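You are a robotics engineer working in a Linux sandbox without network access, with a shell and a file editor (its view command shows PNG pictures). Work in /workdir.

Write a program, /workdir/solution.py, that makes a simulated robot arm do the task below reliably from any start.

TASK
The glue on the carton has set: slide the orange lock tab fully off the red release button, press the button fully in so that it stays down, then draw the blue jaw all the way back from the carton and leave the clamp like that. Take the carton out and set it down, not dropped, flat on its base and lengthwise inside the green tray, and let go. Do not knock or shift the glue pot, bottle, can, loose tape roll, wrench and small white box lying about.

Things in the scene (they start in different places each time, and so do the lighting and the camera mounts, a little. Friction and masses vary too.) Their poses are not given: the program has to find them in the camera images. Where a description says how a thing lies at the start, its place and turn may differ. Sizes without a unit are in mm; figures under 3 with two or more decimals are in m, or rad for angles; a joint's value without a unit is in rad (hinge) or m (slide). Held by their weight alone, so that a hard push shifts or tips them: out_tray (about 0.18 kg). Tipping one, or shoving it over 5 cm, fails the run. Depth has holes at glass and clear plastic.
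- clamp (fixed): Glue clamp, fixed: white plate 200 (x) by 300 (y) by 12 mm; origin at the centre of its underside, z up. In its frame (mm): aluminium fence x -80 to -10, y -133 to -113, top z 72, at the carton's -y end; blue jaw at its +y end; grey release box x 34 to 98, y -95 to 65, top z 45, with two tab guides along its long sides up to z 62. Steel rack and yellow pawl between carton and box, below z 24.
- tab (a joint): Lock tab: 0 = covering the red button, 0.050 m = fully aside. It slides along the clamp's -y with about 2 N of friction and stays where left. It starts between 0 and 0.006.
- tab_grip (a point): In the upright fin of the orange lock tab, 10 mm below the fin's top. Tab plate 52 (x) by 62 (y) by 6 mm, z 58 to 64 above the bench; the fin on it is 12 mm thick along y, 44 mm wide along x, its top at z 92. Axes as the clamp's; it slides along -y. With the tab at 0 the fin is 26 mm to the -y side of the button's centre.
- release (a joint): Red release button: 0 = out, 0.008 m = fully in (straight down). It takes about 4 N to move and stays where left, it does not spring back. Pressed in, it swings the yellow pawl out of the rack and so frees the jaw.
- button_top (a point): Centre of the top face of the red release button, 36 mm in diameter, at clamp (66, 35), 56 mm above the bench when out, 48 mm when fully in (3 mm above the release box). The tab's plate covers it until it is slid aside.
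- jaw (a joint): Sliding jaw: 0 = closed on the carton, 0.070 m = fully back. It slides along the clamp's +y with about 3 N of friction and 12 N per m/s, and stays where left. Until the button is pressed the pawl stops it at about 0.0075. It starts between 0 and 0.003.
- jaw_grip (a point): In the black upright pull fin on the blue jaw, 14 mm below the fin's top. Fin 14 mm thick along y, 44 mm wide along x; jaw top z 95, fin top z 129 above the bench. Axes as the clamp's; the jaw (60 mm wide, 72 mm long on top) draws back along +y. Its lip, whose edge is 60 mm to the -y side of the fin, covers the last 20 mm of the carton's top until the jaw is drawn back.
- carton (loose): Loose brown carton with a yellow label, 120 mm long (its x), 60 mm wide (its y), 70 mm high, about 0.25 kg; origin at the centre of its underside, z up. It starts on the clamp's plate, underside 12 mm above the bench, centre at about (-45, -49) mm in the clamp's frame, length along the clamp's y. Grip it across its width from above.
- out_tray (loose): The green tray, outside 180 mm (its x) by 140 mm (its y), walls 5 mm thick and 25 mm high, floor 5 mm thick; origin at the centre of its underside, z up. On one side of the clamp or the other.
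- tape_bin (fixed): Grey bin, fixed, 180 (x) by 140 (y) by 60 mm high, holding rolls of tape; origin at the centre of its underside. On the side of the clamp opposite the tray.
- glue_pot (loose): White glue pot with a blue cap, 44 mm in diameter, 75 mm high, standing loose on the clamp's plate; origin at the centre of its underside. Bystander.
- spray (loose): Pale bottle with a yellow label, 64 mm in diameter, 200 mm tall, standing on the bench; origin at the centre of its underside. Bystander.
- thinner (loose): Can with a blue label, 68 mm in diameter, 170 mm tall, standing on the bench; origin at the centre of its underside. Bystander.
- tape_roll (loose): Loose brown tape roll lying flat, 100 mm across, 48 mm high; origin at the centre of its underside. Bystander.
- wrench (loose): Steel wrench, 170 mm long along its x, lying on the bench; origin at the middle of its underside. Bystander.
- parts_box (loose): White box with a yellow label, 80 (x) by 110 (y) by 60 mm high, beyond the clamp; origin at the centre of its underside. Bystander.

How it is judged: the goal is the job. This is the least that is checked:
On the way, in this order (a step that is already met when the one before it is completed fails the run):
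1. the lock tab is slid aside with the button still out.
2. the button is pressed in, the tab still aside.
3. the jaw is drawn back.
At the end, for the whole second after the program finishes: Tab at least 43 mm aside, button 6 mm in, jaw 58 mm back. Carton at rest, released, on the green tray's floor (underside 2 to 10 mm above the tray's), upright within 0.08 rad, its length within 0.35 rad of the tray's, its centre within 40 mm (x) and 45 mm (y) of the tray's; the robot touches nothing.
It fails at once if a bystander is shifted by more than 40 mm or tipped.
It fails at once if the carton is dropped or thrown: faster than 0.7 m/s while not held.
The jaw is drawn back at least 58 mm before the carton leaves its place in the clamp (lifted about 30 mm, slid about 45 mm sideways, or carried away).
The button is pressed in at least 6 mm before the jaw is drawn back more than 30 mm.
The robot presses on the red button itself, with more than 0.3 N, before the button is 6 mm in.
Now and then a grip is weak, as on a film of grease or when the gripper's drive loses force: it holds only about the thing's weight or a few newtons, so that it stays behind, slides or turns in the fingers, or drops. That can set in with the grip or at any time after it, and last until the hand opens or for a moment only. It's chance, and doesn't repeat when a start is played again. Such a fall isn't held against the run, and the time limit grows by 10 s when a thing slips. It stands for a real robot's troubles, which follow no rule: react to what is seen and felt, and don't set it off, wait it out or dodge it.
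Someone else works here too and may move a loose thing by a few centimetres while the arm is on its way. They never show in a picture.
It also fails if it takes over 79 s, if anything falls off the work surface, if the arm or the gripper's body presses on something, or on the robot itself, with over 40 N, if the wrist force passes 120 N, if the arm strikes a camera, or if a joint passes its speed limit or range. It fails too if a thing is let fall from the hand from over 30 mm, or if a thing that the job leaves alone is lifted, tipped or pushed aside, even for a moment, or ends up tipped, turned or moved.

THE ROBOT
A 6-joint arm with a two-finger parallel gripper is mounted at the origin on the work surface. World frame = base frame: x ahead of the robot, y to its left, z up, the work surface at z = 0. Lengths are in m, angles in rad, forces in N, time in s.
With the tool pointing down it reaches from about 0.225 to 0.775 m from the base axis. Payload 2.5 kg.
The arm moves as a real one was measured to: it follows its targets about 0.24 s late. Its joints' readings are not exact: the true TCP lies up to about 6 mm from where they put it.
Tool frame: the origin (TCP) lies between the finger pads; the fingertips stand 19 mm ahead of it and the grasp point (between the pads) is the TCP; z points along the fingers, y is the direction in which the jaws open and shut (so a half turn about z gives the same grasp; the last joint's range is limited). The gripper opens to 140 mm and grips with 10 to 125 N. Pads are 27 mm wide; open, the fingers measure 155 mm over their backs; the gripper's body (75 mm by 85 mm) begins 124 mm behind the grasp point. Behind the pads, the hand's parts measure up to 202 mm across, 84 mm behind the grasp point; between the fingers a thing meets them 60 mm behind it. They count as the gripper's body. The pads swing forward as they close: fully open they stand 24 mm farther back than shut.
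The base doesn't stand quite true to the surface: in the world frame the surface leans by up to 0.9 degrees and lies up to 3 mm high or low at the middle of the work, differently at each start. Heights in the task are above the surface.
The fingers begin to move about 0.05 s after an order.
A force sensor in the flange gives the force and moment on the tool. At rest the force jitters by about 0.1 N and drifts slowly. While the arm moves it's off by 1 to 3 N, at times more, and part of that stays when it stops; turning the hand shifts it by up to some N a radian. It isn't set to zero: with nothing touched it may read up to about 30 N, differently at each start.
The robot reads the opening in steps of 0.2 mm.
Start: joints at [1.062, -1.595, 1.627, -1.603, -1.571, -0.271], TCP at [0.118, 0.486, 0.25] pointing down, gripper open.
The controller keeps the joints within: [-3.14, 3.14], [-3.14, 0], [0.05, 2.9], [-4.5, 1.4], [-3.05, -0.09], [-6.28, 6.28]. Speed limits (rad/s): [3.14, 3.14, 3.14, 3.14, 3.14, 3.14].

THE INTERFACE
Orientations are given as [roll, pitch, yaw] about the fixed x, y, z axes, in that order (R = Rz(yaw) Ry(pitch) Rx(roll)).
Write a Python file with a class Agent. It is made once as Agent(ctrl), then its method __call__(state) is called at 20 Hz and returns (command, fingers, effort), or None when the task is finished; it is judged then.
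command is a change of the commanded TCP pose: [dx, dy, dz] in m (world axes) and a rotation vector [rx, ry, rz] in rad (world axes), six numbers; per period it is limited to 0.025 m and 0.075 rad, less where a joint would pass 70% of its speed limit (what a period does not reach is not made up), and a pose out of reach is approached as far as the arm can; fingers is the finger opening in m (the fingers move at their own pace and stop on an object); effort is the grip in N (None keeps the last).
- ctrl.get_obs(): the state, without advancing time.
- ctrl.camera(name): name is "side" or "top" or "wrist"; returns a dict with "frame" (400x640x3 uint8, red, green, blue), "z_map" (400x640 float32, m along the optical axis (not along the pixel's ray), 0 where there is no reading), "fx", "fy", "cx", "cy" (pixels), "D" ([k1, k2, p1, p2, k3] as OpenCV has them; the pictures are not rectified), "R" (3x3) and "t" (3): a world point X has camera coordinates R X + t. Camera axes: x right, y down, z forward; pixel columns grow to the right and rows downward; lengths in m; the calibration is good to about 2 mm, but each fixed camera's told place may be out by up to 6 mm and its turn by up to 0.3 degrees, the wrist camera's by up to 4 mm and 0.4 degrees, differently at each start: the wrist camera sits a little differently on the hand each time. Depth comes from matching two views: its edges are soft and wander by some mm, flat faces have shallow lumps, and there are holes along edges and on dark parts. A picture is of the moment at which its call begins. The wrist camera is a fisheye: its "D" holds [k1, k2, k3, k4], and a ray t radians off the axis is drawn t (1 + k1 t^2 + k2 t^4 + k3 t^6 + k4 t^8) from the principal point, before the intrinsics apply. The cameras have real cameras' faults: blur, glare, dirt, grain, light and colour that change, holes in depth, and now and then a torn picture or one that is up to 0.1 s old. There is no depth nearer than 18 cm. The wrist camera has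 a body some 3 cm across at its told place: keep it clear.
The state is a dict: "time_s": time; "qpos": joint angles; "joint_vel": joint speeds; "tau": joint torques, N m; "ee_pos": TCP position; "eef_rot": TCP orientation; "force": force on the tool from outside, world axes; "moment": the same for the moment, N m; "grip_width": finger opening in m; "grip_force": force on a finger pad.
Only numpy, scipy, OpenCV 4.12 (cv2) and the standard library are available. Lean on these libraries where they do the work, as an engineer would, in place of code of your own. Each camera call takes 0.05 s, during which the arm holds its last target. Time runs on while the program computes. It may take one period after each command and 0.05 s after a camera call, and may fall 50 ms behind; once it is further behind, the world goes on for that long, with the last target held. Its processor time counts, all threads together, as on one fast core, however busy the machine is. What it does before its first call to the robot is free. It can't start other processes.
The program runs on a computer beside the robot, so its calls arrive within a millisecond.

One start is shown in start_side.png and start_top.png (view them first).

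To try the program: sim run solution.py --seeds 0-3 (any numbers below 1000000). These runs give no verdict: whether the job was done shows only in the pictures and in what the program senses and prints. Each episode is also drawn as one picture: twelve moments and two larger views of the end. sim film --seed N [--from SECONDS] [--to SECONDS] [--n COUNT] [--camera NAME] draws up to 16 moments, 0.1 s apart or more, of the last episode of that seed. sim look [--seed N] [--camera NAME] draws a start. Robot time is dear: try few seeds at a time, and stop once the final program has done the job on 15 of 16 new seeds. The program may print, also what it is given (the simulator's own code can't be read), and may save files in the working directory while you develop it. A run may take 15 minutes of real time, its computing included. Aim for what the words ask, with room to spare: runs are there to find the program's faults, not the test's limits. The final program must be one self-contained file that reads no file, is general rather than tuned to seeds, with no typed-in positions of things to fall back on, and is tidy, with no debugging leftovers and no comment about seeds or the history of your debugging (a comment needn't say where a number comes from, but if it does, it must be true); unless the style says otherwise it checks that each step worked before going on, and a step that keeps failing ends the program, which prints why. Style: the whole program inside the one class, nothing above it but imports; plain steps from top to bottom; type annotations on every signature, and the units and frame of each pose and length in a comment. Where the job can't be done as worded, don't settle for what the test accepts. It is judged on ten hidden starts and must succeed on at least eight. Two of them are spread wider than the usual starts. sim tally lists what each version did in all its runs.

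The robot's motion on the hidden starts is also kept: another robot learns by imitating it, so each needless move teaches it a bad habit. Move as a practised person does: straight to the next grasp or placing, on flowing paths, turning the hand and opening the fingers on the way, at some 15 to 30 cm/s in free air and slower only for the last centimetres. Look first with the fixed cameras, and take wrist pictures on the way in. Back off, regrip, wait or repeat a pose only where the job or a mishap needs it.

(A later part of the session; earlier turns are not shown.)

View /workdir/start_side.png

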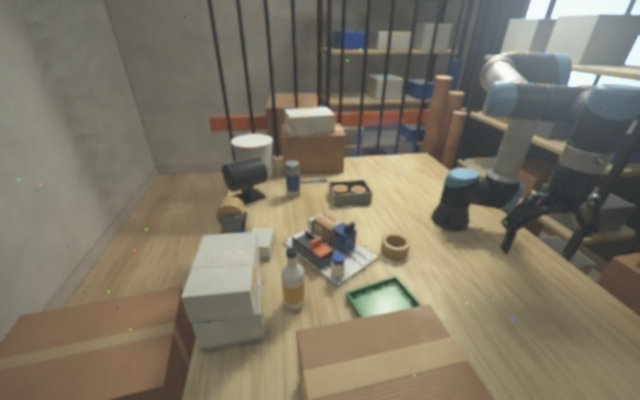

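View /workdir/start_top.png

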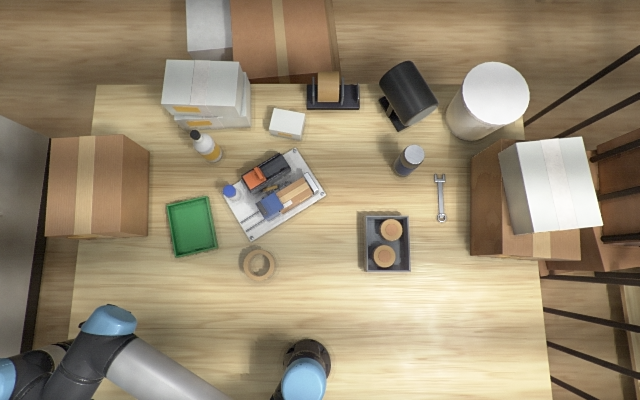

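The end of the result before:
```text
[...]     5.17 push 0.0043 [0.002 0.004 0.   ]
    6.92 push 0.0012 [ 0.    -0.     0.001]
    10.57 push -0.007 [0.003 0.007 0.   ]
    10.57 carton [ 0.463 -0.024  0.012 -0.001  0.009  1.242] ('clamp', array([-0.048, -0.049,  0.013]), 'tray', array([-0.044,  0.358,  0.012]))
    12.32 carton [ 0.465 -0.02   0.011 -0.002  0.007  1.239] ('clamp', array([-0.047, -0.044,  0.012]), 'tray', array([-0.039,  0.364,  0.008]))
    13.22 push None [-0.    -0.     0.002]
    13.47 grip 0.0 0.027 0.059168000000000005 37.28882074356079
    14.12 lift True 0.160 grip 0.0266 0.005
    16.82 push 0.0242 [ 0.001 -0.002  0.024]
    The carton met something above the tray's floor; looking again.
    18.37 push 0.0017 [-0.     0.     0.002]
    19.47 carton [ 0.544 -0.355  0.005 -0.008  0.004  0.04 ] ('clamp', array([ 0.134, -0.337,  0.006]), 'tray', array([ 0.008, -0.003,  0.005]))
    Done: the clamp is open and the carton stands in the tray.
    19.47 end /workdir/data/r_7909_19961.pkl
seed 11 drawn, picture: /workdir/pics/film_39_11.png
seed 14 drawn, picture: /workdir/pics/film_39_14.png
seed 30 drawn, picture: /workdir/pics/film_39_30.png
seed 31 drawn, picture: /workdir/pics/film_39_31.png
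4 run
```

```bash
cd /workdir; sed -n 1,400p solution.py
```

```text
"""Unlock the glue clamp, take the carton out and set it down in the green tray."""
from collections.abc import Generator, Iterator
from typing import Any

import cv2
import numpy as np
from scipy import ndimage
from scipy.optimize import least_squares
from scipy.spatial.transform import Rotation


class Agent:
    """Works tab, button and jaw with the closed fingertips, then moves the carton.

    Lengths are in m, angles in rad, forces in N, times in s.
    Bench frame: the world's x and y, with z counted from the (leaning) bench.
    A pose is [x, y, z, roll, pitch, yaw], in the bench frame unless said otherwise.
    Hand frame: origin at the TCP, x as the tool's, z back along the fingers, so
    that roll = pitch = 0 is the hand pointing down.
    The steps are generators: each `yield` lets one control period pass.
    """

    class Failure(Exception):
        """A step cannot be done; the program ends."""

    class Dropped(Exception):
        """The carton has left the fingers."""

    PERIOD = 0.05  # s
    TRIES = 4
    FAST, BRISK, PUSH, CREEP = 0.28, 0.18, 0.10, 0.011  # m/s
    ACCELERATION = 0.8  # m/s^2
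    TURN_RATE = 1.25  # rad/s

    TOOL_DOWN = Rotation.from_euler("x", np.pi)  # tool frame in the hand frame
    TIP = 0.019  # m, closed fingertips ahead of the TCP
    FINGER = 0.0075  # m, thickness of one finger
    OPENING = 0.092  # m, between the pads on either side of the carton
    EFFORT = 35.0  # N
    STOP_FORCE, FLOOR_FORCE = 12.0, 6.0  # N, an end stop; a floor under the carton

    TAB_TRAVEL, JAW_TRAVEL = 0.050, 0.070  # m, along the clamp's -y and +y
    CARTON = np.array([0.120, 0.060, 0.070])  # m, along its own x, y, z
    TRAY = np.array([0.180, 0.140])  # m, outside, along its own x, y
    TRAY_FLOOR = 0.005  # m above the bench

    CELL = 0.005  # m, side of a height map's cell
    MAP_CORNER = np.array([0.10, -0.60])  # m, bench frame, lowest x and y mapped
    MAP_SHAPE = (160, 240)  # cells along x and y

    def __init__(self, ctrl: Any) -> None:
        self.ctrl = ctrl
        self.steps = self.job()
        self.state: dict[str, Any] = {}
        self.rays: dict[str, np.ndarray] = {}  # per camera, camera frame, z = 1
        self.bench = np.zeros(3)  # world z of the bench, m = bench @ [x, y, 1]
        self.clutter = np.zeros(self.MAP_SHAPE)  # m, heights of all but the clamp
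        self.clamp = np.zeros(6)  # pose of the clamp
        self.tray = np.zeros(6)  # pose of the tray
        self.goal = np.zeros(6)  # hand pose at the end of the planned moves
        self.sent = np.zeros(6)  # hand pose last commanded
        self.plan = np.zeros((0, 6))  # changes of the hand pose, one row a period
        self.fingers = 0.0  # m, commanded opening
        self.holding = False
        self.grip_shift = 0.0  # m, TCP from the held carton's middle, along its x
        self.grip_depth = 0.0  # m, TCP below the held carton's top
        self.grip_pitch = 0.0  # rad, hand pitch that makes the held carton level

    def __call__(self, state: dict[str, Any]) -> tuple[np.ndarray, float, float] | None:
        self.state = state
        try:
            next(self.steps)
        except StopIteration:
            print("Done: the clamp is open and the carton stands in the tray.")
            return None
        except self.Failure as why:
            print(f"Stopped: {why}.")
            return None
        return self.next_command(), self.fingers, self.EFFORT

    # ------------------------------------------------------------------ the job

    def job(self) -> Iterator[None]:
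        """The whole task. Offsets are fingertip places, m in the clamp's frame."""
        self.survey()
        yield from self.fly_to_clamp()

        # Push the tab's fin along -y until the tab meets its end stop.
        fin_face = 0.015 - self.TAB_TRAVEL
        yield from self.work("the lock tab", start=(0.066, 0.036, 0.075),
                             stop=(0.066, fin_face + self.FINGER, 0.075), slow=0.007)

        # Go back over the uncovered button and press it down to its end stop.
        yield from self.work("the release button", start=(0.066, 0.036, 0.075),
                             stop=(0.066, 0.036, 0.048), slow=0.009)

        # Rise out of the guides, hook the jaw's fin and draw it to its end stop.
        self.aim(self.tip_at(0.066, 0.036, 0.112), self.BRISK)
        yield from self.near(0.030)
        fin_face = 0.044 + self.JAW_TRAVEL
        yield from self.work("the jaw", start=(-0.045, 0.020, 0.109),
                             stop=(-0.045, fin_face - self.FINGER, 0.109), slow=0.007)

        # Move the carton, and pick it up again for as long as it is not in place.
        for attempt in range(self.TRIES + 1):
            carton, points = yield from self.look_for_carton()
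            if self.in_place(carton):
                return
            if attempt < self.TRIES:
                yield from self.move_carton(carton, points)
        raise self.Failure("the carton keeps slipping or does not stand in the tray")

    def survey(self) -> None:
        """Find the bench, the clamp, the tray and the clutter with the top camera."""
        for _ in range(self.TRIES):
            self.bench = np.zeros(3)
            points, green = self.scan("top")
            low = points[np.abs(points[:, 2]) < 0.025][::20]
            design = np.c_[low[:, :2], np.ones(len(low))]
            self.bench = least_squares(lambda plane: design @ plane - low[:, 2],
                                       np.zeros(3), loss="cauchy", f_scale=0.002).x
            points = self.level(points)
            clamp = self.fit_clamp(points, self.match_clamp(points), with_yaw=True)
            tray = self.find_tray(points, green)
            if clamp is not None and tray is not None:
                break
        else:
            raise self.Failure("the top camera does not show the clamp and the tray")
        self.clamp, self.tray = clamp, tray
        gap = self.distance_to(self.clamp_blocks(False), self.to_local(points, clamp))
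        from_hand = np.linalg.norm(points - self.hand()[:3], axis=1)
        self.clutter = self.height_map(points[(gap > 0.015) & (from_hand > 0.130)])
        self.goal, self.sent = self.hand(), self.hand()

    def fly_to_clamp(self) -> Iterator[None]:
        """Cross above the clutter; measure the clamp anew while coming down on it."""
        above = self.tip_at(0.066, 0.036, 0.230)
        self.aim(above, self.FAST)
        yield from self.near(0.050)
        self.aim(self.tip_at(0.066, 0.036, 0.090), self.BRISK)
        yield from self.near(0.085)
        yield from self.measure_clamp()

    def measure_clamp(self) -> Iterator[None]:
        """Update the clamp's place with the median of three wrist pictures.

        The hand hides half of the clamp, so its yaw stays as the top camera saw it.
        """
        fits = []
        for _ in range(3 * self.TRIES):
            fit = self.fit_clamp(self.scan("wrist")[0], self.clamp, with_yaw=False)
            if fit is not None:
                fits.append(fit)
            if len(fits) == 3:
                self.clamp = np.median(fits, axis=0)
                return
            yield from self.wait(0.15)
        raise self.Failure("the wrist camera does not show the clamp")

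    def work(self, name: str, start: tuple[float, ...], stop: tuple[float, ...],
             slow: float) -> Iterator[None]:
        """Push a part of the clamp until its end stop is felt where it belongs.

        start, stop: fingertip places, m in the clamp's frame; slow: m to creep.
        """
        for _ in range(self.TRIES):
            self.aim(self.tip_at(*start), self.BRISK)
            yield from self.near(0.008)
            early = yield from self.push(self.tip_at(*stop), self.PUSH, slow, self.STOP_FORCE)
            if early is not None and early < 0.009:
                return
            print(f"The end stop of {name} was not where it belongs; looking again.")
            self.aim(self.tip_at(*start), self.PUSH)
            yield from self.near(0.008)
            self.aim(self.tip_at(*start[:2], 0.160), self.BRISK)
            yield from self.near(0.0)
            yield from self.measure_clamp()
        raise self.Failure(f"{name} does not reach its end stop")

    def look_for_carton(self) -> Generator[None, None, tuple[np.ndarray, np.ndarray]]:
        """Return the carton's pose and the points seen (m, bench frame).

        Only if it is out of sight does the hand rise and turn for another view.
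        """
        for turn in (0.0, 0.0, np.pi / 2, -np.pi, None):
            for camera in ("wrist", "top"):
                points, green = self.scan(camera)
                carton = self.find_carton(points)
                if carton is not None:
                    self.track_tray(points, green)
                    return carton, points
            if turn is not None:
                self.aim(np.r_[self.goal[:2], 0.260, 0, 0, self.goal[5] + turn], self.BRISK)
                yield from self.arrive(0.005)
        raise self.Failure("the carton is not to be seen lying on a long face")

    def in_place(self, carton: np.ndarray) -> bool:
        """Whether a carton at this pose stands flat and lengthwise on the tray's floor."""
        offset = self.to_local(carton[:3], self.tray) - [0, 0, self.TRAY_FLOOR]
        turn = self.nearest_yaw(carton[5], self.tray[5]) - self.tray[5]
        return bool(np.all(np.abs(offset) < [0.030, 0.036, 0.006])
                    and np.hypot(*carton[3:5]) < 0.06 and abs(turn) < 0.25)

    def move_carton(self, carton: np.ndarray, points: np.ndarray) -> Iterator[None]:
        """One try at moving the carton from this pose; ends with the hand open above it."""
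        try:
            carton = yield from self.grasp(carton, points)
            if not self.holding:
                print("The grip on the carton is not firm.")
            elif (yield from self.lift(carton)):
                yield from self.carry()
            else:
                print("The carton slips in the fingers; putting it back.")
                yield from self.put_back(carton)
            yield from self.let_go()
        except self.Dropped:
            print("The carton has slipped out of the fingers.")
            self.holding, self.fingers = False, self.OPENING
            self.halt()
            view = np.r_[self.goal[:2], max(self.goal[2] + 0.020, 0.180), 0, 0, self.goal[5]]
            self.aim(self.shifted(view, -0.040, 0, 0), self.FAST)
            yield from self.arrive(0.003)

    def grasp(self, carton: np.ndarray,
              points: np.ndarray) -> Generator[None, None, np.ndarray]:
        """Close the fingers across the carton; return its pose as last seen."""
        # Of the two grasps half a turn apart, take the one on the way to the tray's turn.
        yaw = (self.goal[5] + self.nearest_yaw(self.tray[5], self.goal[5])) / 2
        carton = self.facing(carton, yaw)
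        self.choose_grip(carton, points)
        above = self.shifted(self.hand_for(carton), 0, 0, 0.075)
        clear = self.clearance(self.goal, above, 0.060) + self.TIP + 0.020
        above[2] = max(above[2], min(clear, self.goal[2]))
        way = np.linalg.norm(above[:3] - self.goal[:3])
        self.aim(above, self.FAST)
        yield from self.near(way - 0.060)  # the fingers are clear of the jaw's fin
        self.fingers = self.OPENING
        yield from self.near(0.008)

        # It may have been moved meanwhile, so look once more on the way down.
        self.aim(self.shifted(self.hand_for(carton), 0, 0, 0.052), self.BRISK)
        yield from self.near(0.008)
        points = self.scan("wrist")[0]
        seen = self.find_carton(points)
        if seen is not None:
            carton = self.facing(seen, carton[5])
            self.choose_grip(carton, points)
        self.aim(self.shifted(self.hand_for(carton), 0, 0, 0.052), self.BRISK)
        yield from self.near(0.010)
        blocked = yield from self.push(self.hand_for(carton), self.BRISK, 0.0, self.STOP_FORCE)
        if blocked is not None:
            return carton

        self.fingers = 0.0
        for _ in range(round(0.8 / self.PERIOD)):
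            yield
            if self.grip_is_firm():
                break
        yield
        width = self.state["grip_width"]
        if abs(width - self.CARTON[2]) < 0.004:
            yield from self.let_go()
            raise self.Failure("the carton has fallen on its side")
        self.holding = abs(width - self.CARTON[1]) < 0.005 and self.grip_is_firm()
        return carton

    def grip_is_firm(self) -> bool:
        """Whether the pads press with most of the force ordered."""
        return self.state["grip_force"] > 0.7 * self.EFFORT

    def choose_grip(self, carton: np.ndarray, points: np.ndarray) -> None:
        """Pick the most central and deepest grip that leaves room for the fingers."""
        x, y, z = self.to_local(self.off_hand(points), carton).T  # m, carton's frame
        beside = (np.abs(y) > 0.038) & (np.abs(y) < self.OPENING / 2 + 0.020)
        grips = [(shift, depth) for depth in (0.027, 0.015, 0.005)
                 for shift in (0.0, -0.018, 0.018, -0.036, 0.036)]
        in_the_way = [np.sum(beside & (np.abs(x - shift) < 0.022)
                             & (z > self.CARTON[2] - depth - self.TIP)) // 8
                      for shift, depth in grips]
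        self.grip_shift, self.grip_depth = grips[np.argmin(in_the_way)]
        self.grip_pitch = 0.0

    def lift(self, carton: np.ndarray) -> Generator[None, None, bool]:
        """Lift the carton from this pose to carrying height; return whether it follows."""
        depth = self.grip_depth
        height = max(self.clearance(carton, self.tray, 0.085), carton[2] + 0.030) + 0.025
        self.aim(self.hand_for(np.r_[carton[:2], height, 0, 0, carton[5]]), self.BRISK)
        for _ in self.near(0.020):
            yield
            if not self.grip_is_firm():
                return False
        self.measure_grip(self.scan("wrist")[0])
        return depth - self.grip_depth < 0.008

    def put_back(self, carton: np.ndarray) -> Iterator[None]:
        """Lower a slipping carton to the pose it was taken from, if it has left it."""
        self.halt()
        yield from self.wait(0.15)
        self.measure_grip(self.scan("wrist")[0])
        if self.goal[2] > self.hand_for(carton)[2] + 0.010:
            yield from self.push(self.hand_for(carton), self.PUSH, 0.005, self.FLOOR_FORCE)

    def carry(self) -> Iterator[None]:
        """Carry the carton to the tray, watching both, and lower it until it stands."""
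        height = self.goal[2] + self.grip_depth - self.CARTON[2]  # m, of its underside
        yield from self.approach_tray(height, self.FAST, looks=(0.200, 0.090))
        yield from self.near(0.045)
        for _ in range(self.TRIES):
            yield from self.approach_tray(0.042, 0.15, looks=(0.050, 0.010))
            yield from self.near(0.012)
            floor = self.hand_for(self.spot_in_tray(self.clamp[2] + self.TRAY_FLOOR))
            early = yield from self.push(floor, self.PUSH, 0.008, self.FLOOR_FORCE)
            if early is None or early < 0.012:  # a weak grip passes on no floor force
                return
            print("The carton met something above the tray's floor; looking again.")
        raise self.Failure("the carton does not go down into the tray")

    def approach_tray(self, height: float, speed: float,
                      looks: tuple[float, ...]) -> Iterator[None]:
        """Head over the tray with the carton's underside `height` m above the bench.

        With each of `looks` m still to go, correct for a moved tray or a slid carton.
        """
        self.aim(self.hand_for(self.spot_in_tray(height)), speed)
        for left in looks:
            yield from self.near(left)
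            points, green = self.scan("wrist")
            self.track_tray(points, green)
            self.measure_grip(points)
            self.aim(self.hand_for(self.spot_in_tray(height)), self.PUSH)

    def spot_in_tray(self, height: float) -> np.ndarray:
        """Carton pose along the tray, with its underside `height` m above the bench."""
        return np.r_[self.tray[:2], height, 0, 0, self.nearest_yaw(self.tray[5], self.goal[5])]

    def let_go(self) -> Iterator[None]:
        """Open the fingers and draw them back clear of the carton."""
        self.holding, self.fingers = False, self.OPENING
        yield from self.wait(0.15)
        self.aim(self.shifted(self.goal, 0, 0, 0.095), self.BRISK)
        yield from self.arrive(0.010)

    # ------------------------------------------------------------------- motion

    def aim(self, goal: np.ndarray, speed: float) -> None:
        """Add a move from the present goal to this hand pose, at up to `speed` m/s.

        It begins at once, on top of the moves under way, which rounds the corners.
        """
        change = goal - self.goal
        length = max(np.linalg.norm(change[:3]),
                     np.linalg.norm(change[3:]) * speed / self.TURN_RATE, 1e-6)
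        ramp = min(speed / self.ACCELERATION, np.sqrt(length / self.ACCELERATION))
        count = int(np.ceil((length / (self.ACCELERATION * ramp) + ramp) / self.PERIOD))
        times = (np.arange(count) + 0.5) * self.PERIOD
        shares = np.minimum(np.minimum(times, times[::-1]), ramp)
        self.plan = np.pad(self.plan, ((0, max(0, count - len(self.plan))), (0, 0)))
        self.plan[:count] += np.outer(shares / shares.sum(), change)
        self.goal = goal

    def halt(self) -> None:
        """Give up the planned moves and stay where the hand is."""
        self.plan, self.goal = self.plan[:0], np.r_[self.hand()[:3], self.sent[3:]]

    def next_command(self) -> np.ndarray:
        """This period's change of the TCP pose: m and rotation vector, world axes."""
        self.plan = self.plan[1:]
        change = self.goal - self.plan.sum(axis=0) - self.sent
        change /= max(1.0, np.linalg.norm(change[:3]) / 0.022, np.linalg.norm(change[3:]) / 0.070)
        before, self.sent = self.sent, self.sent + change
        turn = self.rotation(self.sent) * self.rotation(before).inv()
        return np.r_[change[:2], change[2] + change[:2] @ self.bench[:2], turn.as_rotvec()]

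    def wait(self, seconds: float) -> Iterator[None]:
        """Let the moves under way run on; notice if the carton is lost meanwhile."""
        for _ in range(round(seconds / self.PERIOD)):
            yield
            if self.holding and self.state["grip_width"] < self.CARTON[1] - 0.006:
                raise self.Dropped

    def near(self, distance: float) -> Iterator[None]:
        """Run on until the command is within `distance` m of the goal."""
        while len(self.plan) and self.separation(self.sent, self.goal) > distance:
            yield from self.wait(self.PERIOD)

    def arrive(self, distance: float) -> Iterator[None]:
        """Run on until the hand itself, which lags, is within `distance` m of the goal."""
        yield from self.near(0.0)
        for _ in range(round(1.0 / self.PERIOD)):
            if self.separation(self.hand(), self.goal) < distance:
                return
            yield from self.wait(self.PERIOD)

    def push(self, stop: np.ndarray, speed: float, slow: float,
             limit: float) -> Generator[None, None, float | None]:
        """Head for the hand pose `stop` until something resists with `limit` N.

        The hand creeps from `slow` m before that pose to twice as far beyond it.
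        Returns how many m before it the resistance came, or None if none did.
        """
```

```bash
cd /workdir; python3 - <<'E'
s=open('solution.py').read()
def rep(a,b):
    global s
    assert s.count(a)==1,(s.count(a),a); s=s.replace(a,b)
def between(a,b,new):
    global s
    i=s.index(a); j=s.index(b,i); s=s[:i]+new+s[j:]
s=s[s.index("from collections"):]
rep('''"""Works tab, button and jaw with the closed fingertips, then moves the carton.
''','''"""Opens the glue clamp with the closed fingertips and sets its carton in the tray.
''')
rep("FAST, BRISK, PUSH, CREEP = 0.28, 0.18, 0.10, 0.011","FAST, BRISK, LOWER, PUSH, CREEP = 0.28, 0.18, 0.15, 0.10, 0.011")
rep("self.approach_tray(0.042, 0.15,","self.approach_tray(0.042, self.LOWER,")
rep('''    CARTON = np''','''    # Places of the closed fingertips, (x, y, z) in m in the clamp's frame.
    OVER_BUTTON = (0.066, 0.036, 0.077)  # above the tab's plate, behind its fin
    TAB_STOP = (0.066, 0.015 - TAB_TRAVEL + FINGER, 0.077)  # on the fin's +y face
    BUTTON_STOP = (0.066, 0.036, 0.048)
    OVER_JAW = (-0.045, 0.020, 0.109)  # above the jaw's top, before its fin
    JAW_STOP = (-0.045, 0.044 + JAW_TRAVEL - FINGER, 0.109)  # on the fin's -y face

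    CARTON = np''')
between('''        """The whole task. Offsets''',"        # Move the carton, and",'''        """The whole task, step by step."""
        self.survey()
        yield from self.fly_to_clamp()

        # Push the tab's fin along -y until the tab meets its end stop.
        yield from self.work("the lock tab", self.OVER_BUTTON, self.TAB_STOP, slow=0.007)

        # Go back over the uncovered button and press it down to its end stop.
        yield from self.work("the button", self.OVER_BUTTON, self.BUTTON_STOP, slow=0.009)

        # Rise out of the guides, hook the jaw's fin and draw it to its end stop.
        self.aim(self.tip_at(*self.OVER_BUTTON[:2], self.OVER_JAW[2]), self.BRISK)
        yield from self.near(0.027)
        yield from self.work("the jaw", self.OVER_JAW, self.JAW_STOP, slow=0.007)

''')
rep('''        above = self.tip_at(0.066, 0.036, 0.230)
        self.aim(above, self.FAST)
''','''        x, y, _ = self.OVER_BUTTON  # m, clamp's frame
        self.aim(self.tip_at(x, y, 0.230), self.FAST)  # m, higher than the bottle
''')
rep("self.aim(self.tip_at(0.066, 0.036, 0.090), self.BRISK)","self.aim(self.tip_at(x, y, 0.090), self.BRISK)  # m, with room for the top camera's error")
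rep("(0.0, 0.0, np.pi / 2, -np.pi, None):","(0.0, np.pi / 2, -np.pi, None):  # rad, for the next view")
rep('''                self.aim(np.r_[self.goal[:2], 0.260, 0, 0, self.goal[5] + turn], self.BRISK)
''','''                view = np.r_[self.goal[:2], 0.260, 0, 0, self.goal[5] + turn]  # pose, bench frame
                self.aim(view, self.BRISK)
''')
rep('''        offset = self.to_local(carton[:3], self.tray) - [0, 0, self.TRAY_FLOOR]
        turn = self.nearest_yaw(carton[5], self.tray[5]) - self.tray[5]
''','''        offset = self.to_local(carton[:3], self.tray) - [0, 0, self.TRAY_FLOOR]  # m, tray's frame
        turn = self.nearest_yaw(carton[5], self.tray[5]) - self.tray[5]  # rad
''')
rep('''            view = np.r_[self.goal[:2], max''','''            # A hand pose, bench frame, from which the wrist camera sees where it fell.
            view = np.r_[self.goal[:2], max''')
rep('''0, 0, 0.075)
        clear = self.clearance(self.goal, above, 0.060) + self.TIP + 0.020
''','''0, 0, 0.075)  # hand pose, bench frame
        clear = self.clearance(self.goal, above, 0.060) + self.TIP + 0.020  # m above the bench
''')
rep("way = np.linalg.norm(above[:3] - self.goal[:3])","way = np.linalg.norm(above[:3] - self.goal[:3])  # m")
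rep('''        self.aim(self.shifted(self.hand_for(carton), 0, 0, 0.052), self.BRISK)
        yield from self.near(0.008)''','''        hover = 0.052  # m above the grasp, where the fingertips still clear the carton
        self.aim(self.shifted(self.hand_for(carton), 0, 0, hover), self.BRISK)
        yield from self.near(0.008)''')
rep("0, 0, 0.052), self.BRISK)","0, 0, hover), self.BRISK)")
rep('''        width = self.state["grip_width"]
''','''        width = self.state["grip_width"]  # m
''')
rep("for depth in (0.027, 0.015, 0.005)\n","for depth in (0.027, 0.015, 0.005)  # m, carton's frame\n")
rep('''        depth = self.grip_depth
        height =''','''        depth = self.grip_depth  # m, as grasped
        # Of the carton's underside, m above the bench.
        height =''')
rep('''        for _ in range(self.TRIES):
            yield from self.approach_tray(0.042''','''        for _ in range(self.TRIES):
            # Come down to just above the rim, then feel for the floor.
            yield from self.approach_tray(0.042''')
rep("        self.clamp = np.zeros(6)  # pose of the clamp","        self.clamp = np.zeros(6)  # pose of the clamp, bench frame")
rep("# pose of the tray\n","# pose of the tray, bench frame\n")
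rep("# hand pose at the end of the planned moves","# hand pose, bench frame, after the planned moves")
rep("# hand pose last commanded","# hand pose, bench frame, last commanded")
rep("    Lengths are in m, angles in rad, forces in N, times in s.","    All lengths are in m, angles in rad, forces in N and times in s.")
open('solution.py','w').write(s)
E
awk 'length>100' solution.py; wc -l solution.py; sim run solution.py --seeds 1000-1015 2>&1 | cut -c1-220 | tee final.txt
```

```text
703 solution.py
seed 1000: ran (19.74 s, 0.34 s of it while the program computed)
  peaks (forces smoothed over 0.04 s; joint_speed as a share of its limit): {'wrist_N': 23.53, 'joint_speed': 0.47}; upsets: ['out_tray was moved 30 mm at 13.3 s']
  printed:
    Done: the clamp is open and the carton stands in the tray.
seed 1001: ran (21.32 s, 0.37 s of it while the program computed)
  peaks (forces smoothed over 0.04 s; joint_speed as a share of its limit): {'wrist_N': 21.51, 'joint_speed': 0.33}; upsets: ['out_tray was moved 31 mm at 16.4 s']
  printed:
    Done: the clamp is open and the carton stands in the tray.
seed 1002: ran (21.17 s, 0.37 s of it while the program computed)
  peaks (forces smoothed over 0.04 s; joint_speed as a share of its limit): {'wrist_N': 25.19, 'joint_speed': 0.29}
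  printed:
    Done: the clamp is open and the carton stands in the tray.
seed 1003: ran (20.45 s, 0.35 s of it while the program computed)
  peaks (forces smoothed over 0.04 s; joint_speed as a share of its limit): {'wrist_N': 24.61, 'joint_speed': 0.44}; upsets: ['out_tray was moved 34 mm at 3.5 s']
  printed:
    Done: the clamp is open and the carton stands in the tray.
seed 1004: ran (21.67 s, 0.32 s of it while the program computed)
  peaks (forces smoothed over 0.04 s; joint_speed as a share of its limit): {'wrist_N': 24.79, 'joint_speed': 0.46}; upsets: ['out_tray was moved 32 mm at 16.8 s']
  printed:
    Done: the clamp is open and the carton stands in the tray.
seed 1005: ran (20.01 s, 0.31 s of it while the program computed)
  peaks (forces smoothed over 0.04 s; joint_speed as a share of its limit): {'wrist_N': 19.4, 'joint_speed': 0.45}
  printed:
    Done: the clamp is open and the carton stands in the tray.
seed 1006: ran (20.07 s, 0.33 s of it while the program computed)
  peaks (forces smoothed over 0.04 s; joint_speed as a share of its limit): {'wrist_N': 21.66, 'joint_speed': 0.52}; upsets: ['out_tray was moved 27 mm at 15.2 s']
  printed:
    Done: the clamp is open and the carton stands in the tray.
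seed 1007: ran (20.49 s, 0.34 s of it while the program computed)
  peaks (forces smoothed over 0.04 s; joint_speed as a share of its limit): {'wrist_N': 27.43, 'joint_speed': 0.47}; upsets: ['out_tray was moved 19 mm at 9.6 s']
  printed:
    Done: the clamp is open and the carton stands in the tray.
seed 1008: ran (20.28 s, 0.28 s of it while the program computed)
  peaks (forces smoothed over 0.04 s; joint_speed as a share of its limit): {'wrist_N': 29.1, 'joint_speed': 0.52}; upsets: ['out_tray was moved 19 mm at 3.5 s']
  printed:
    Done: the clamp is open and the carton stands in the tray.
seed 1009: ran (21.37 s, 0.33 s of it while the program computed)
  peaks (forces smoothed over 0.04 s; joint_speed as a share of its limit): {'wrist_N': 24.84, 'joint_speed': 0.45}; upsets: ['out_tray was moved 32 mm at 16.4 s']
  printed:
    Done: the clamp is open and the carton stands in the tray.
seed 1010: ran (21.12 s, 0.32 s of it while the program computed)
  peaks (forces smoothed over 0.04 s; joint_speed as a share of its limit): {'wrist_N': 27.84, 'joint_speed': 0.46}
  printed:
    Done: the clamp is open and the carton stands in the tray.
seed 1011: ran (20.26 s, 0.31 s of it while the program computed)
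  peaks (forces smoothed over 0.04 s; joint_speed as a share of its limit): {'wrist_N': 23.07, 'joint_speed': 0.45}; upsets: ['out_tray was moved 32 mm at 9.2 s']
  printed:
    Done: the clamp is open and the carton stands in the tray.
seed 1012: ran (19.92 s, 0.33 s of it while the program computed)
  peaks (forces smoothed over 0.04 s; joint_speed as a share of its limit): {'wrist_N': 18.09, 'joint_speed': 0.49}
  printed:
    Done: the clamp is open and the carton stands in the tray.
seed 1013: ran (21.43 s, 0.28 s of it while the program computed)
  peaks (forces smoothed over 0.04 s; joint_speed as a share of its limit): {'wrist_N': 24.84, 'joint_speed': 0.44}; upsets: ['out_tray was moved 30 mm at 16.6 s']
  printed:
    Done: the clamp is open and the carton stands in the tray.
seed 1014: ran (20.22 s, 0.37 s of it while the program computed)
  peaks (forces smoothed over 0.04 s; joint_speed as a share of its limit): {'wrist_N': 24.31, 'joint_speed': 0.48}
  printed:
    Done: the clamp is open and the carton stands in the tray.
seed 1015: ran (20.62 s, 0.32 s of it while the program computed)
  peaks (forces smoothed over 0.04 s; joint_speed as a share of its limit): {'wrist_N': 25.52, 'joint_speed': 0.53}; upsets: ['out_tray was moved 29 mm at 15.5 s']
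  printed:
    Done: the clamp is open and the carton stands in the tray.
seed 1000 drawn, picture: /workdir/pics/film_55_1000.png
seed 1001 drawn, picture: /workdir/pics/film_55_1001.png
seed 1002 drawn, picture: /workdir/pics/film_55_1002.png
seed 1003 drawn, picture: /workdir/pics/film_55_1003.png
seed 1004 drawn, picture: /workdir/pics/film_55_1004.png
seed 1005 drawn, picture: /workdir/pics/film_55_1005.png
seed 1006 drawn, picture: /workdir/pics/film_55_1006.png
seed 1007 drawn, picture: /workdir/pics/film_55_1007.png
seed 1008 drawn, picture: /workdir/pics/film_55_1008.png
seed 1009 drawn, picture: /workdir/pics/film_55_1009.png
seed 1010 drawn, picture: /workdir/pics/film_55_1010.png
seed 1011 drawn, picture: /workdir/pics/film_55_1011.png
seed 1012 drawn, picture: /workdir/pics/film_55_1012.png
seed 1013 drawn, picture: /workdir/pics/film_55_1013.png
seed 1014 drawn, picture: /workdir/pics/film_55_1014.png
seed 1015 drawn, picture: /workdir/pics/film_55_1015.png
16 run
```

```bash
cd /workdir; python3 -c "
import cv2,numpy as np
for n,r in (('m.png',range(1000,1008)),('m2.png',range(1008,1016))):
    ims=[cv2.resize(cv2.imread(f'pics/film_55_{s}.png')[675:],None,fx=.8,fy=.8,interpolation=cv2.INTER_AREA) for s in r]
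    cv2.imwrite(n,np.vstack([np.hstack(ims[i:i+2]) for i in range(0,8,2)]))"; sim film --seed 1004 --from 4 --to 13 --n 16 --camera wrist; sim tally
```

View /workdir/m.png

View /workdir/m2.png

```text
picture: /workdir/pics/part_2_1004.png
version 1, dump.py: 8 runs, on seeds 0-7; peak wrist force 0 N, highest fall 0 mm, largest shift of a thing to be left alone 0 mm
version 2, exp1.py: 1 runs, on seeds 2; peak wrist force 29 N, highest fall 0 mm, largest shift of a thing to be left alone 0 mm
version 3, dev.py: 8 runs, on seeds 0,2,5,7-9; peak wrist force 32 N, highest fall 1 mm, largest shift of a thing to be left alone 0 mm
version 4, drop.py: 6 runs, on seeds 9-14; peak wrist force 123 N, highest fall 124 mm, largest shift of a thing to be left alone 0 mm
version 5, dev.py: 12 runs, on seeds 20-27,105,115,121,134; peak wrist force 34 N, highest fall 0 mm, largest shift of a thing to be left alone 0 mm
version 6, drop.py: 4 runs, on seeds 11,14,30-31; peak wrist force 56 N, highest fall 69 mm, largest shift of a thing to be left alone 0 mm
version 7, solution.py as it stands: 16 runs, on seeds 1000-1015; peak wrist force 29 N, highest fall 0 mm, largest shift of a thing to be left alone 0 mm
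```

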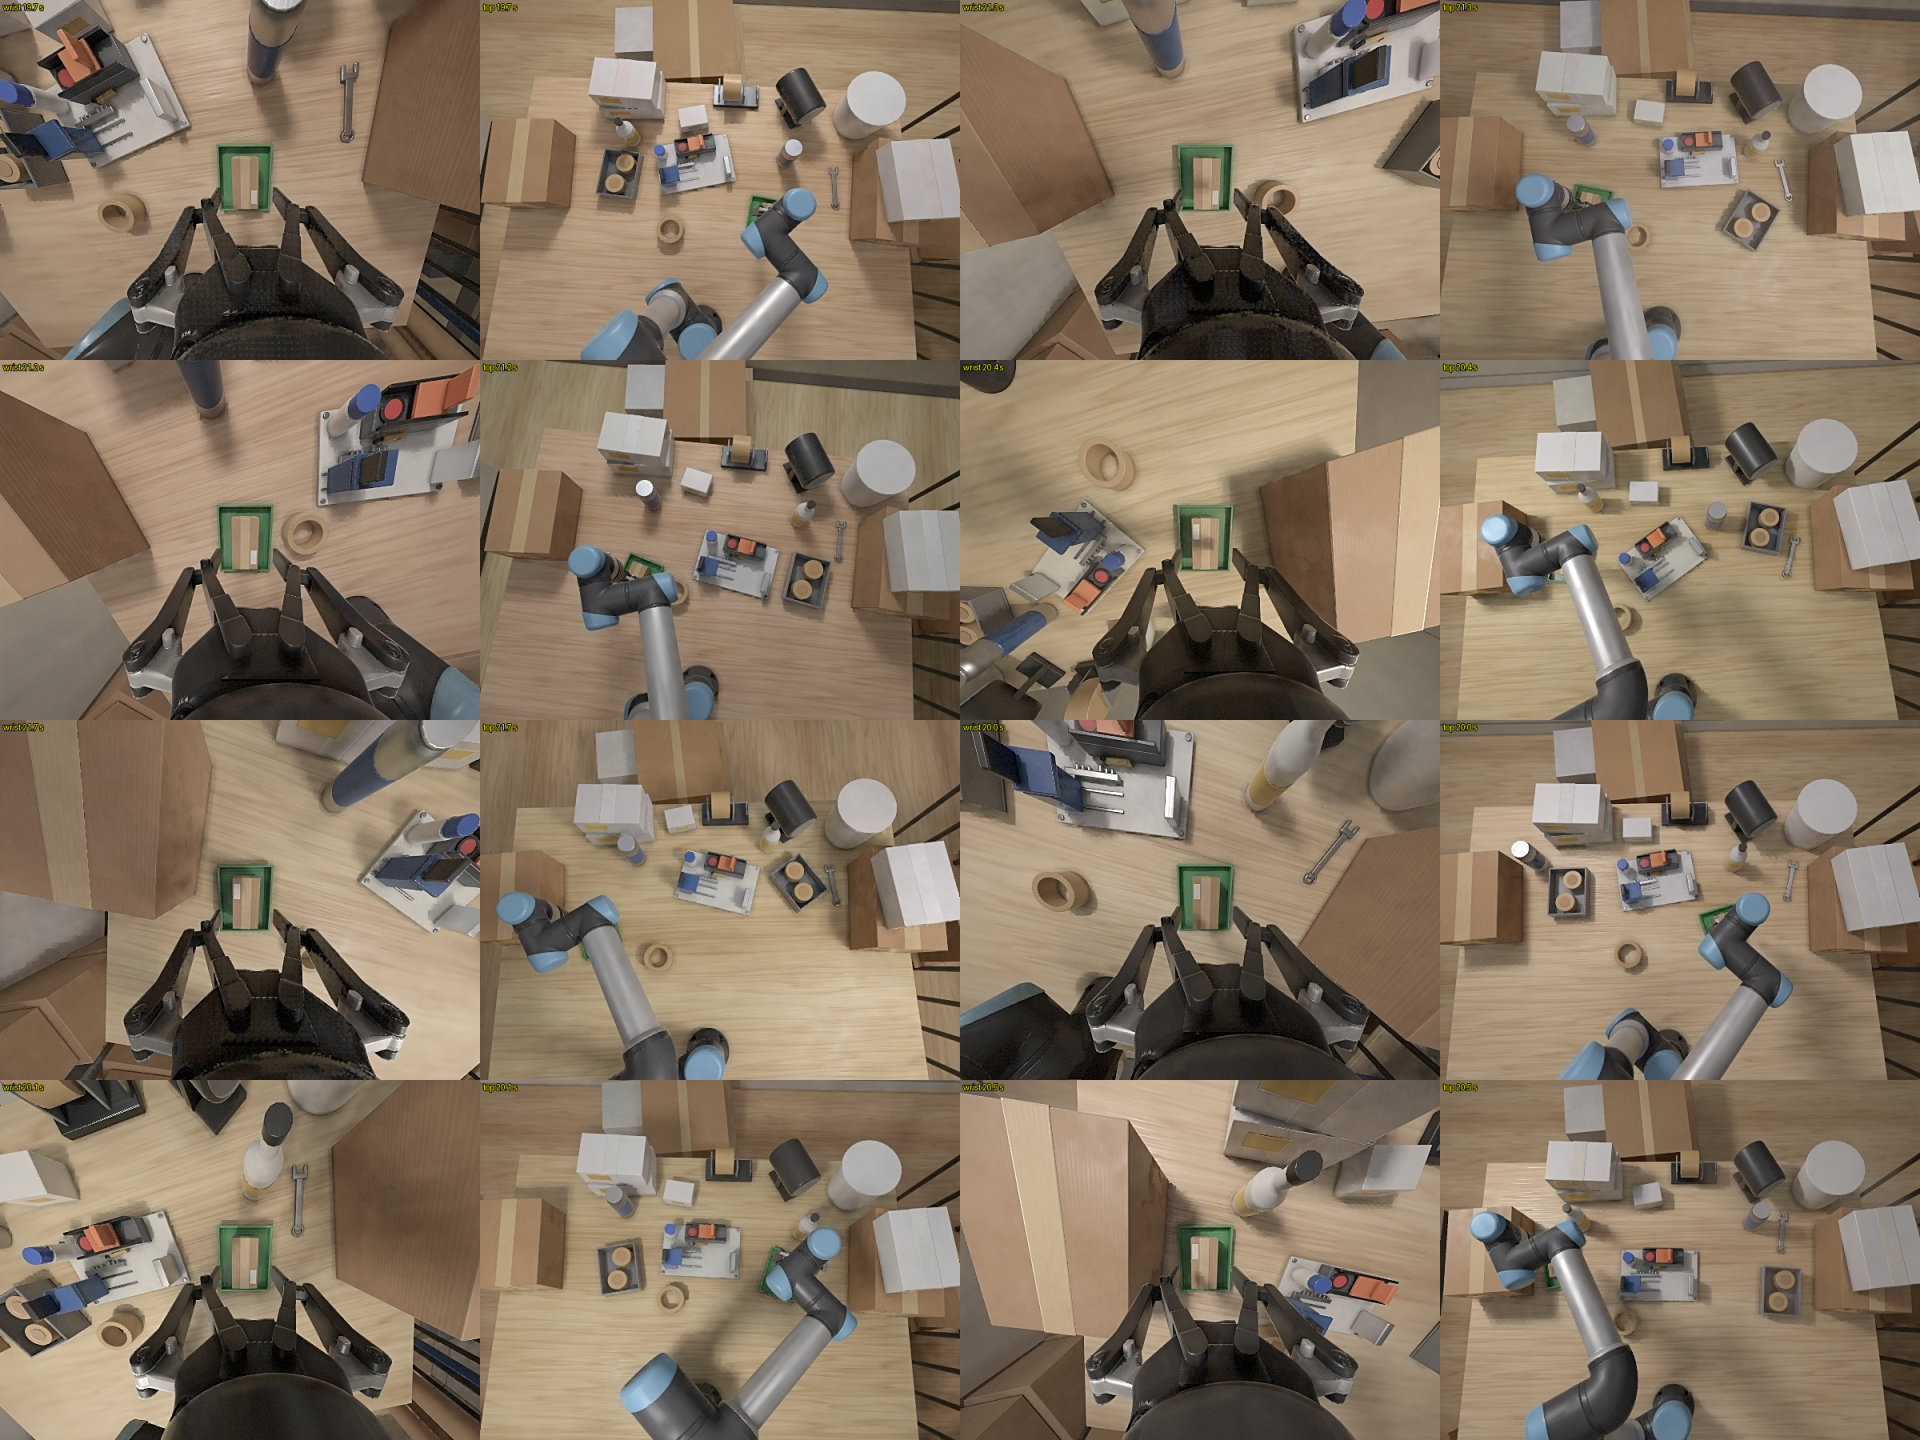

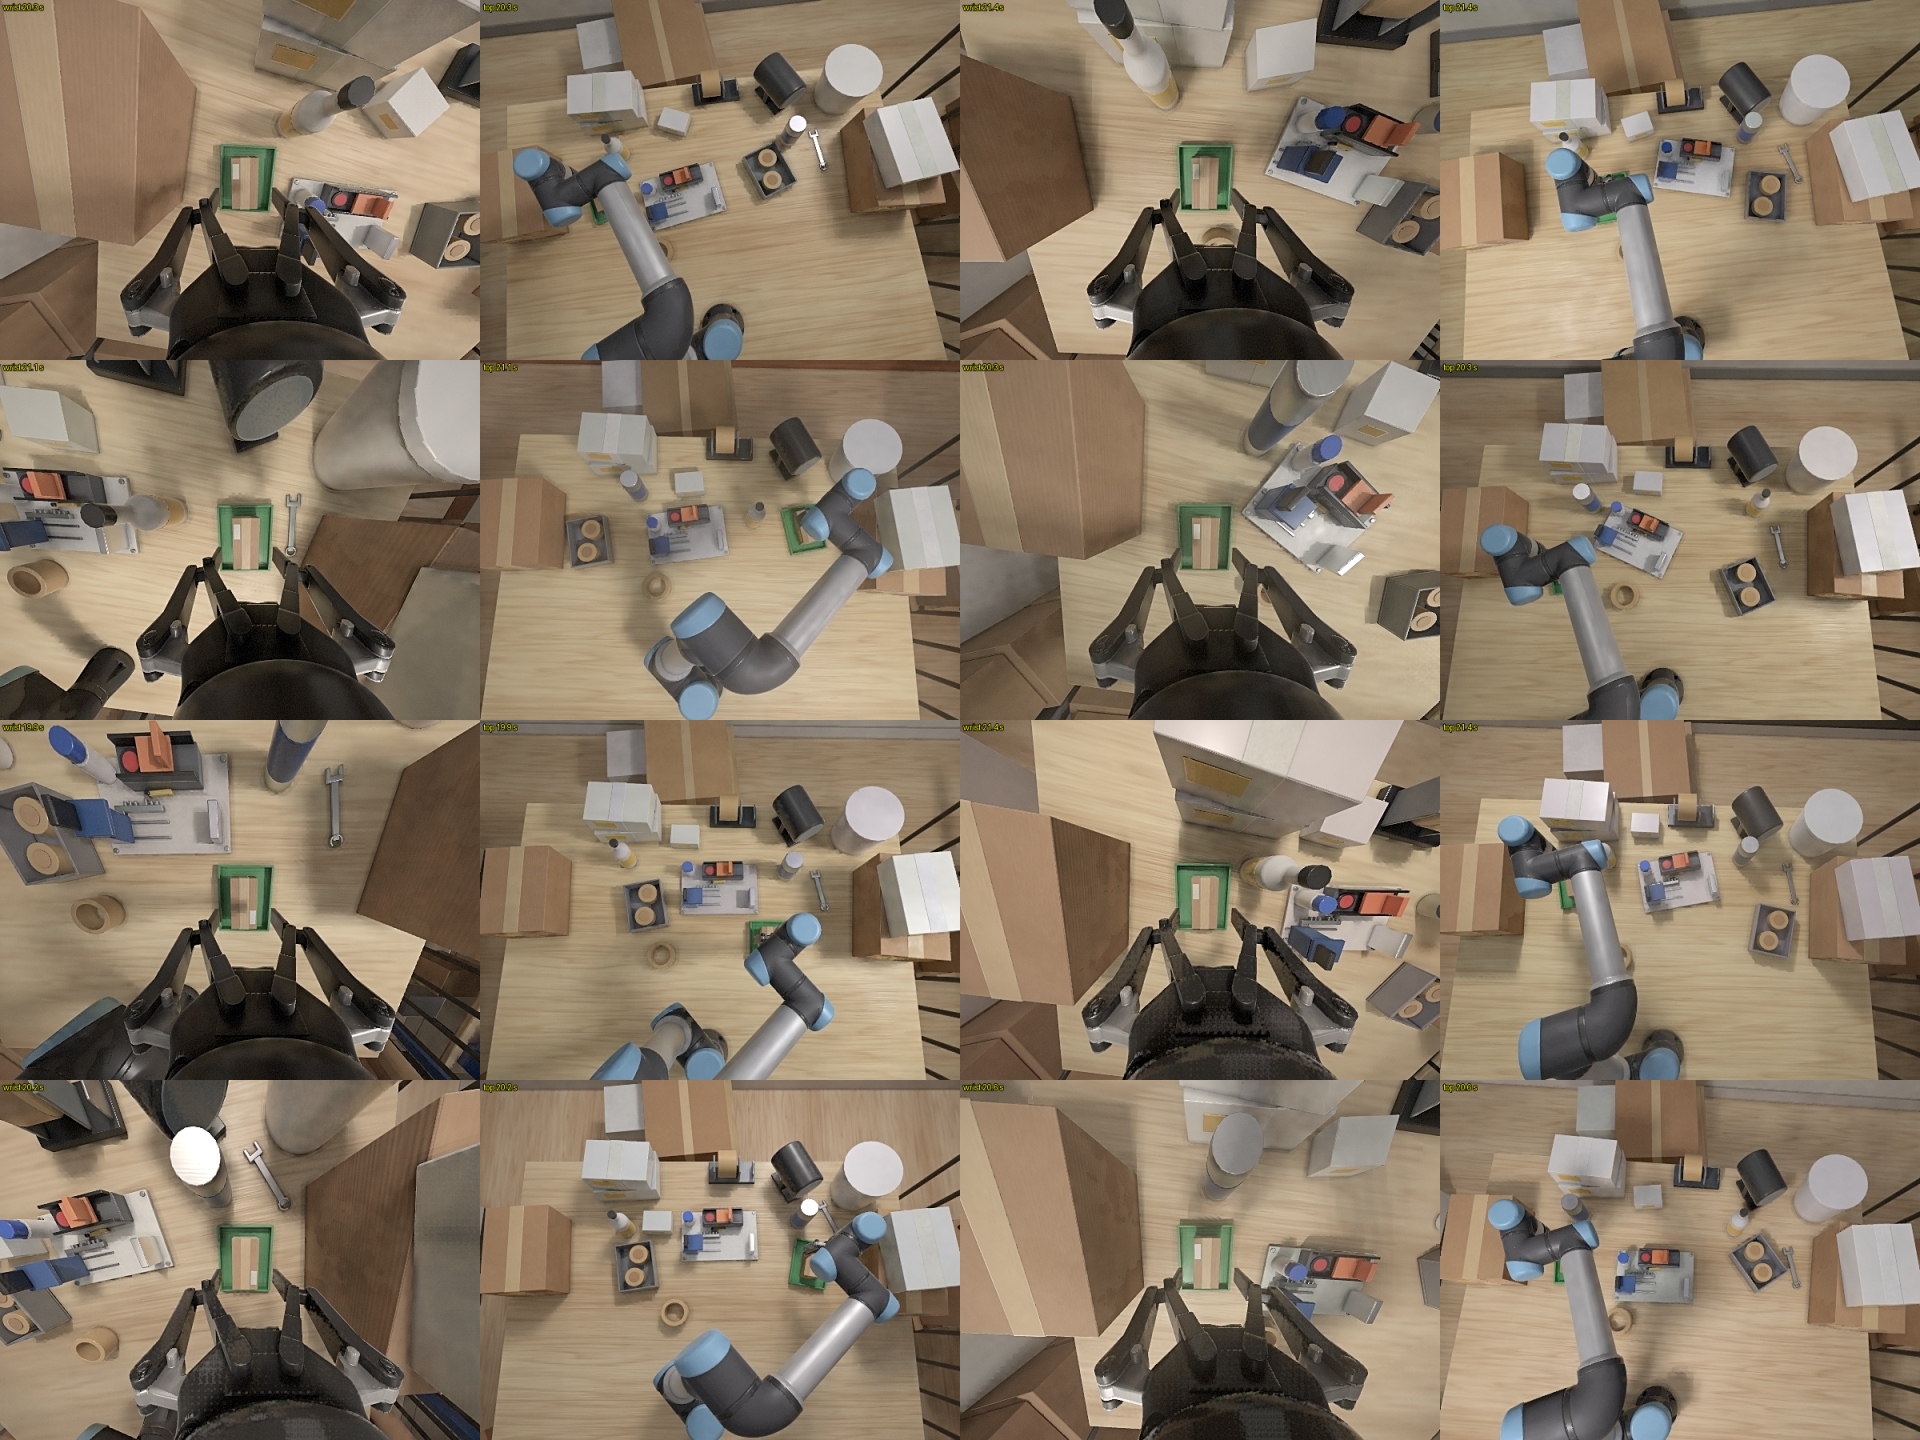

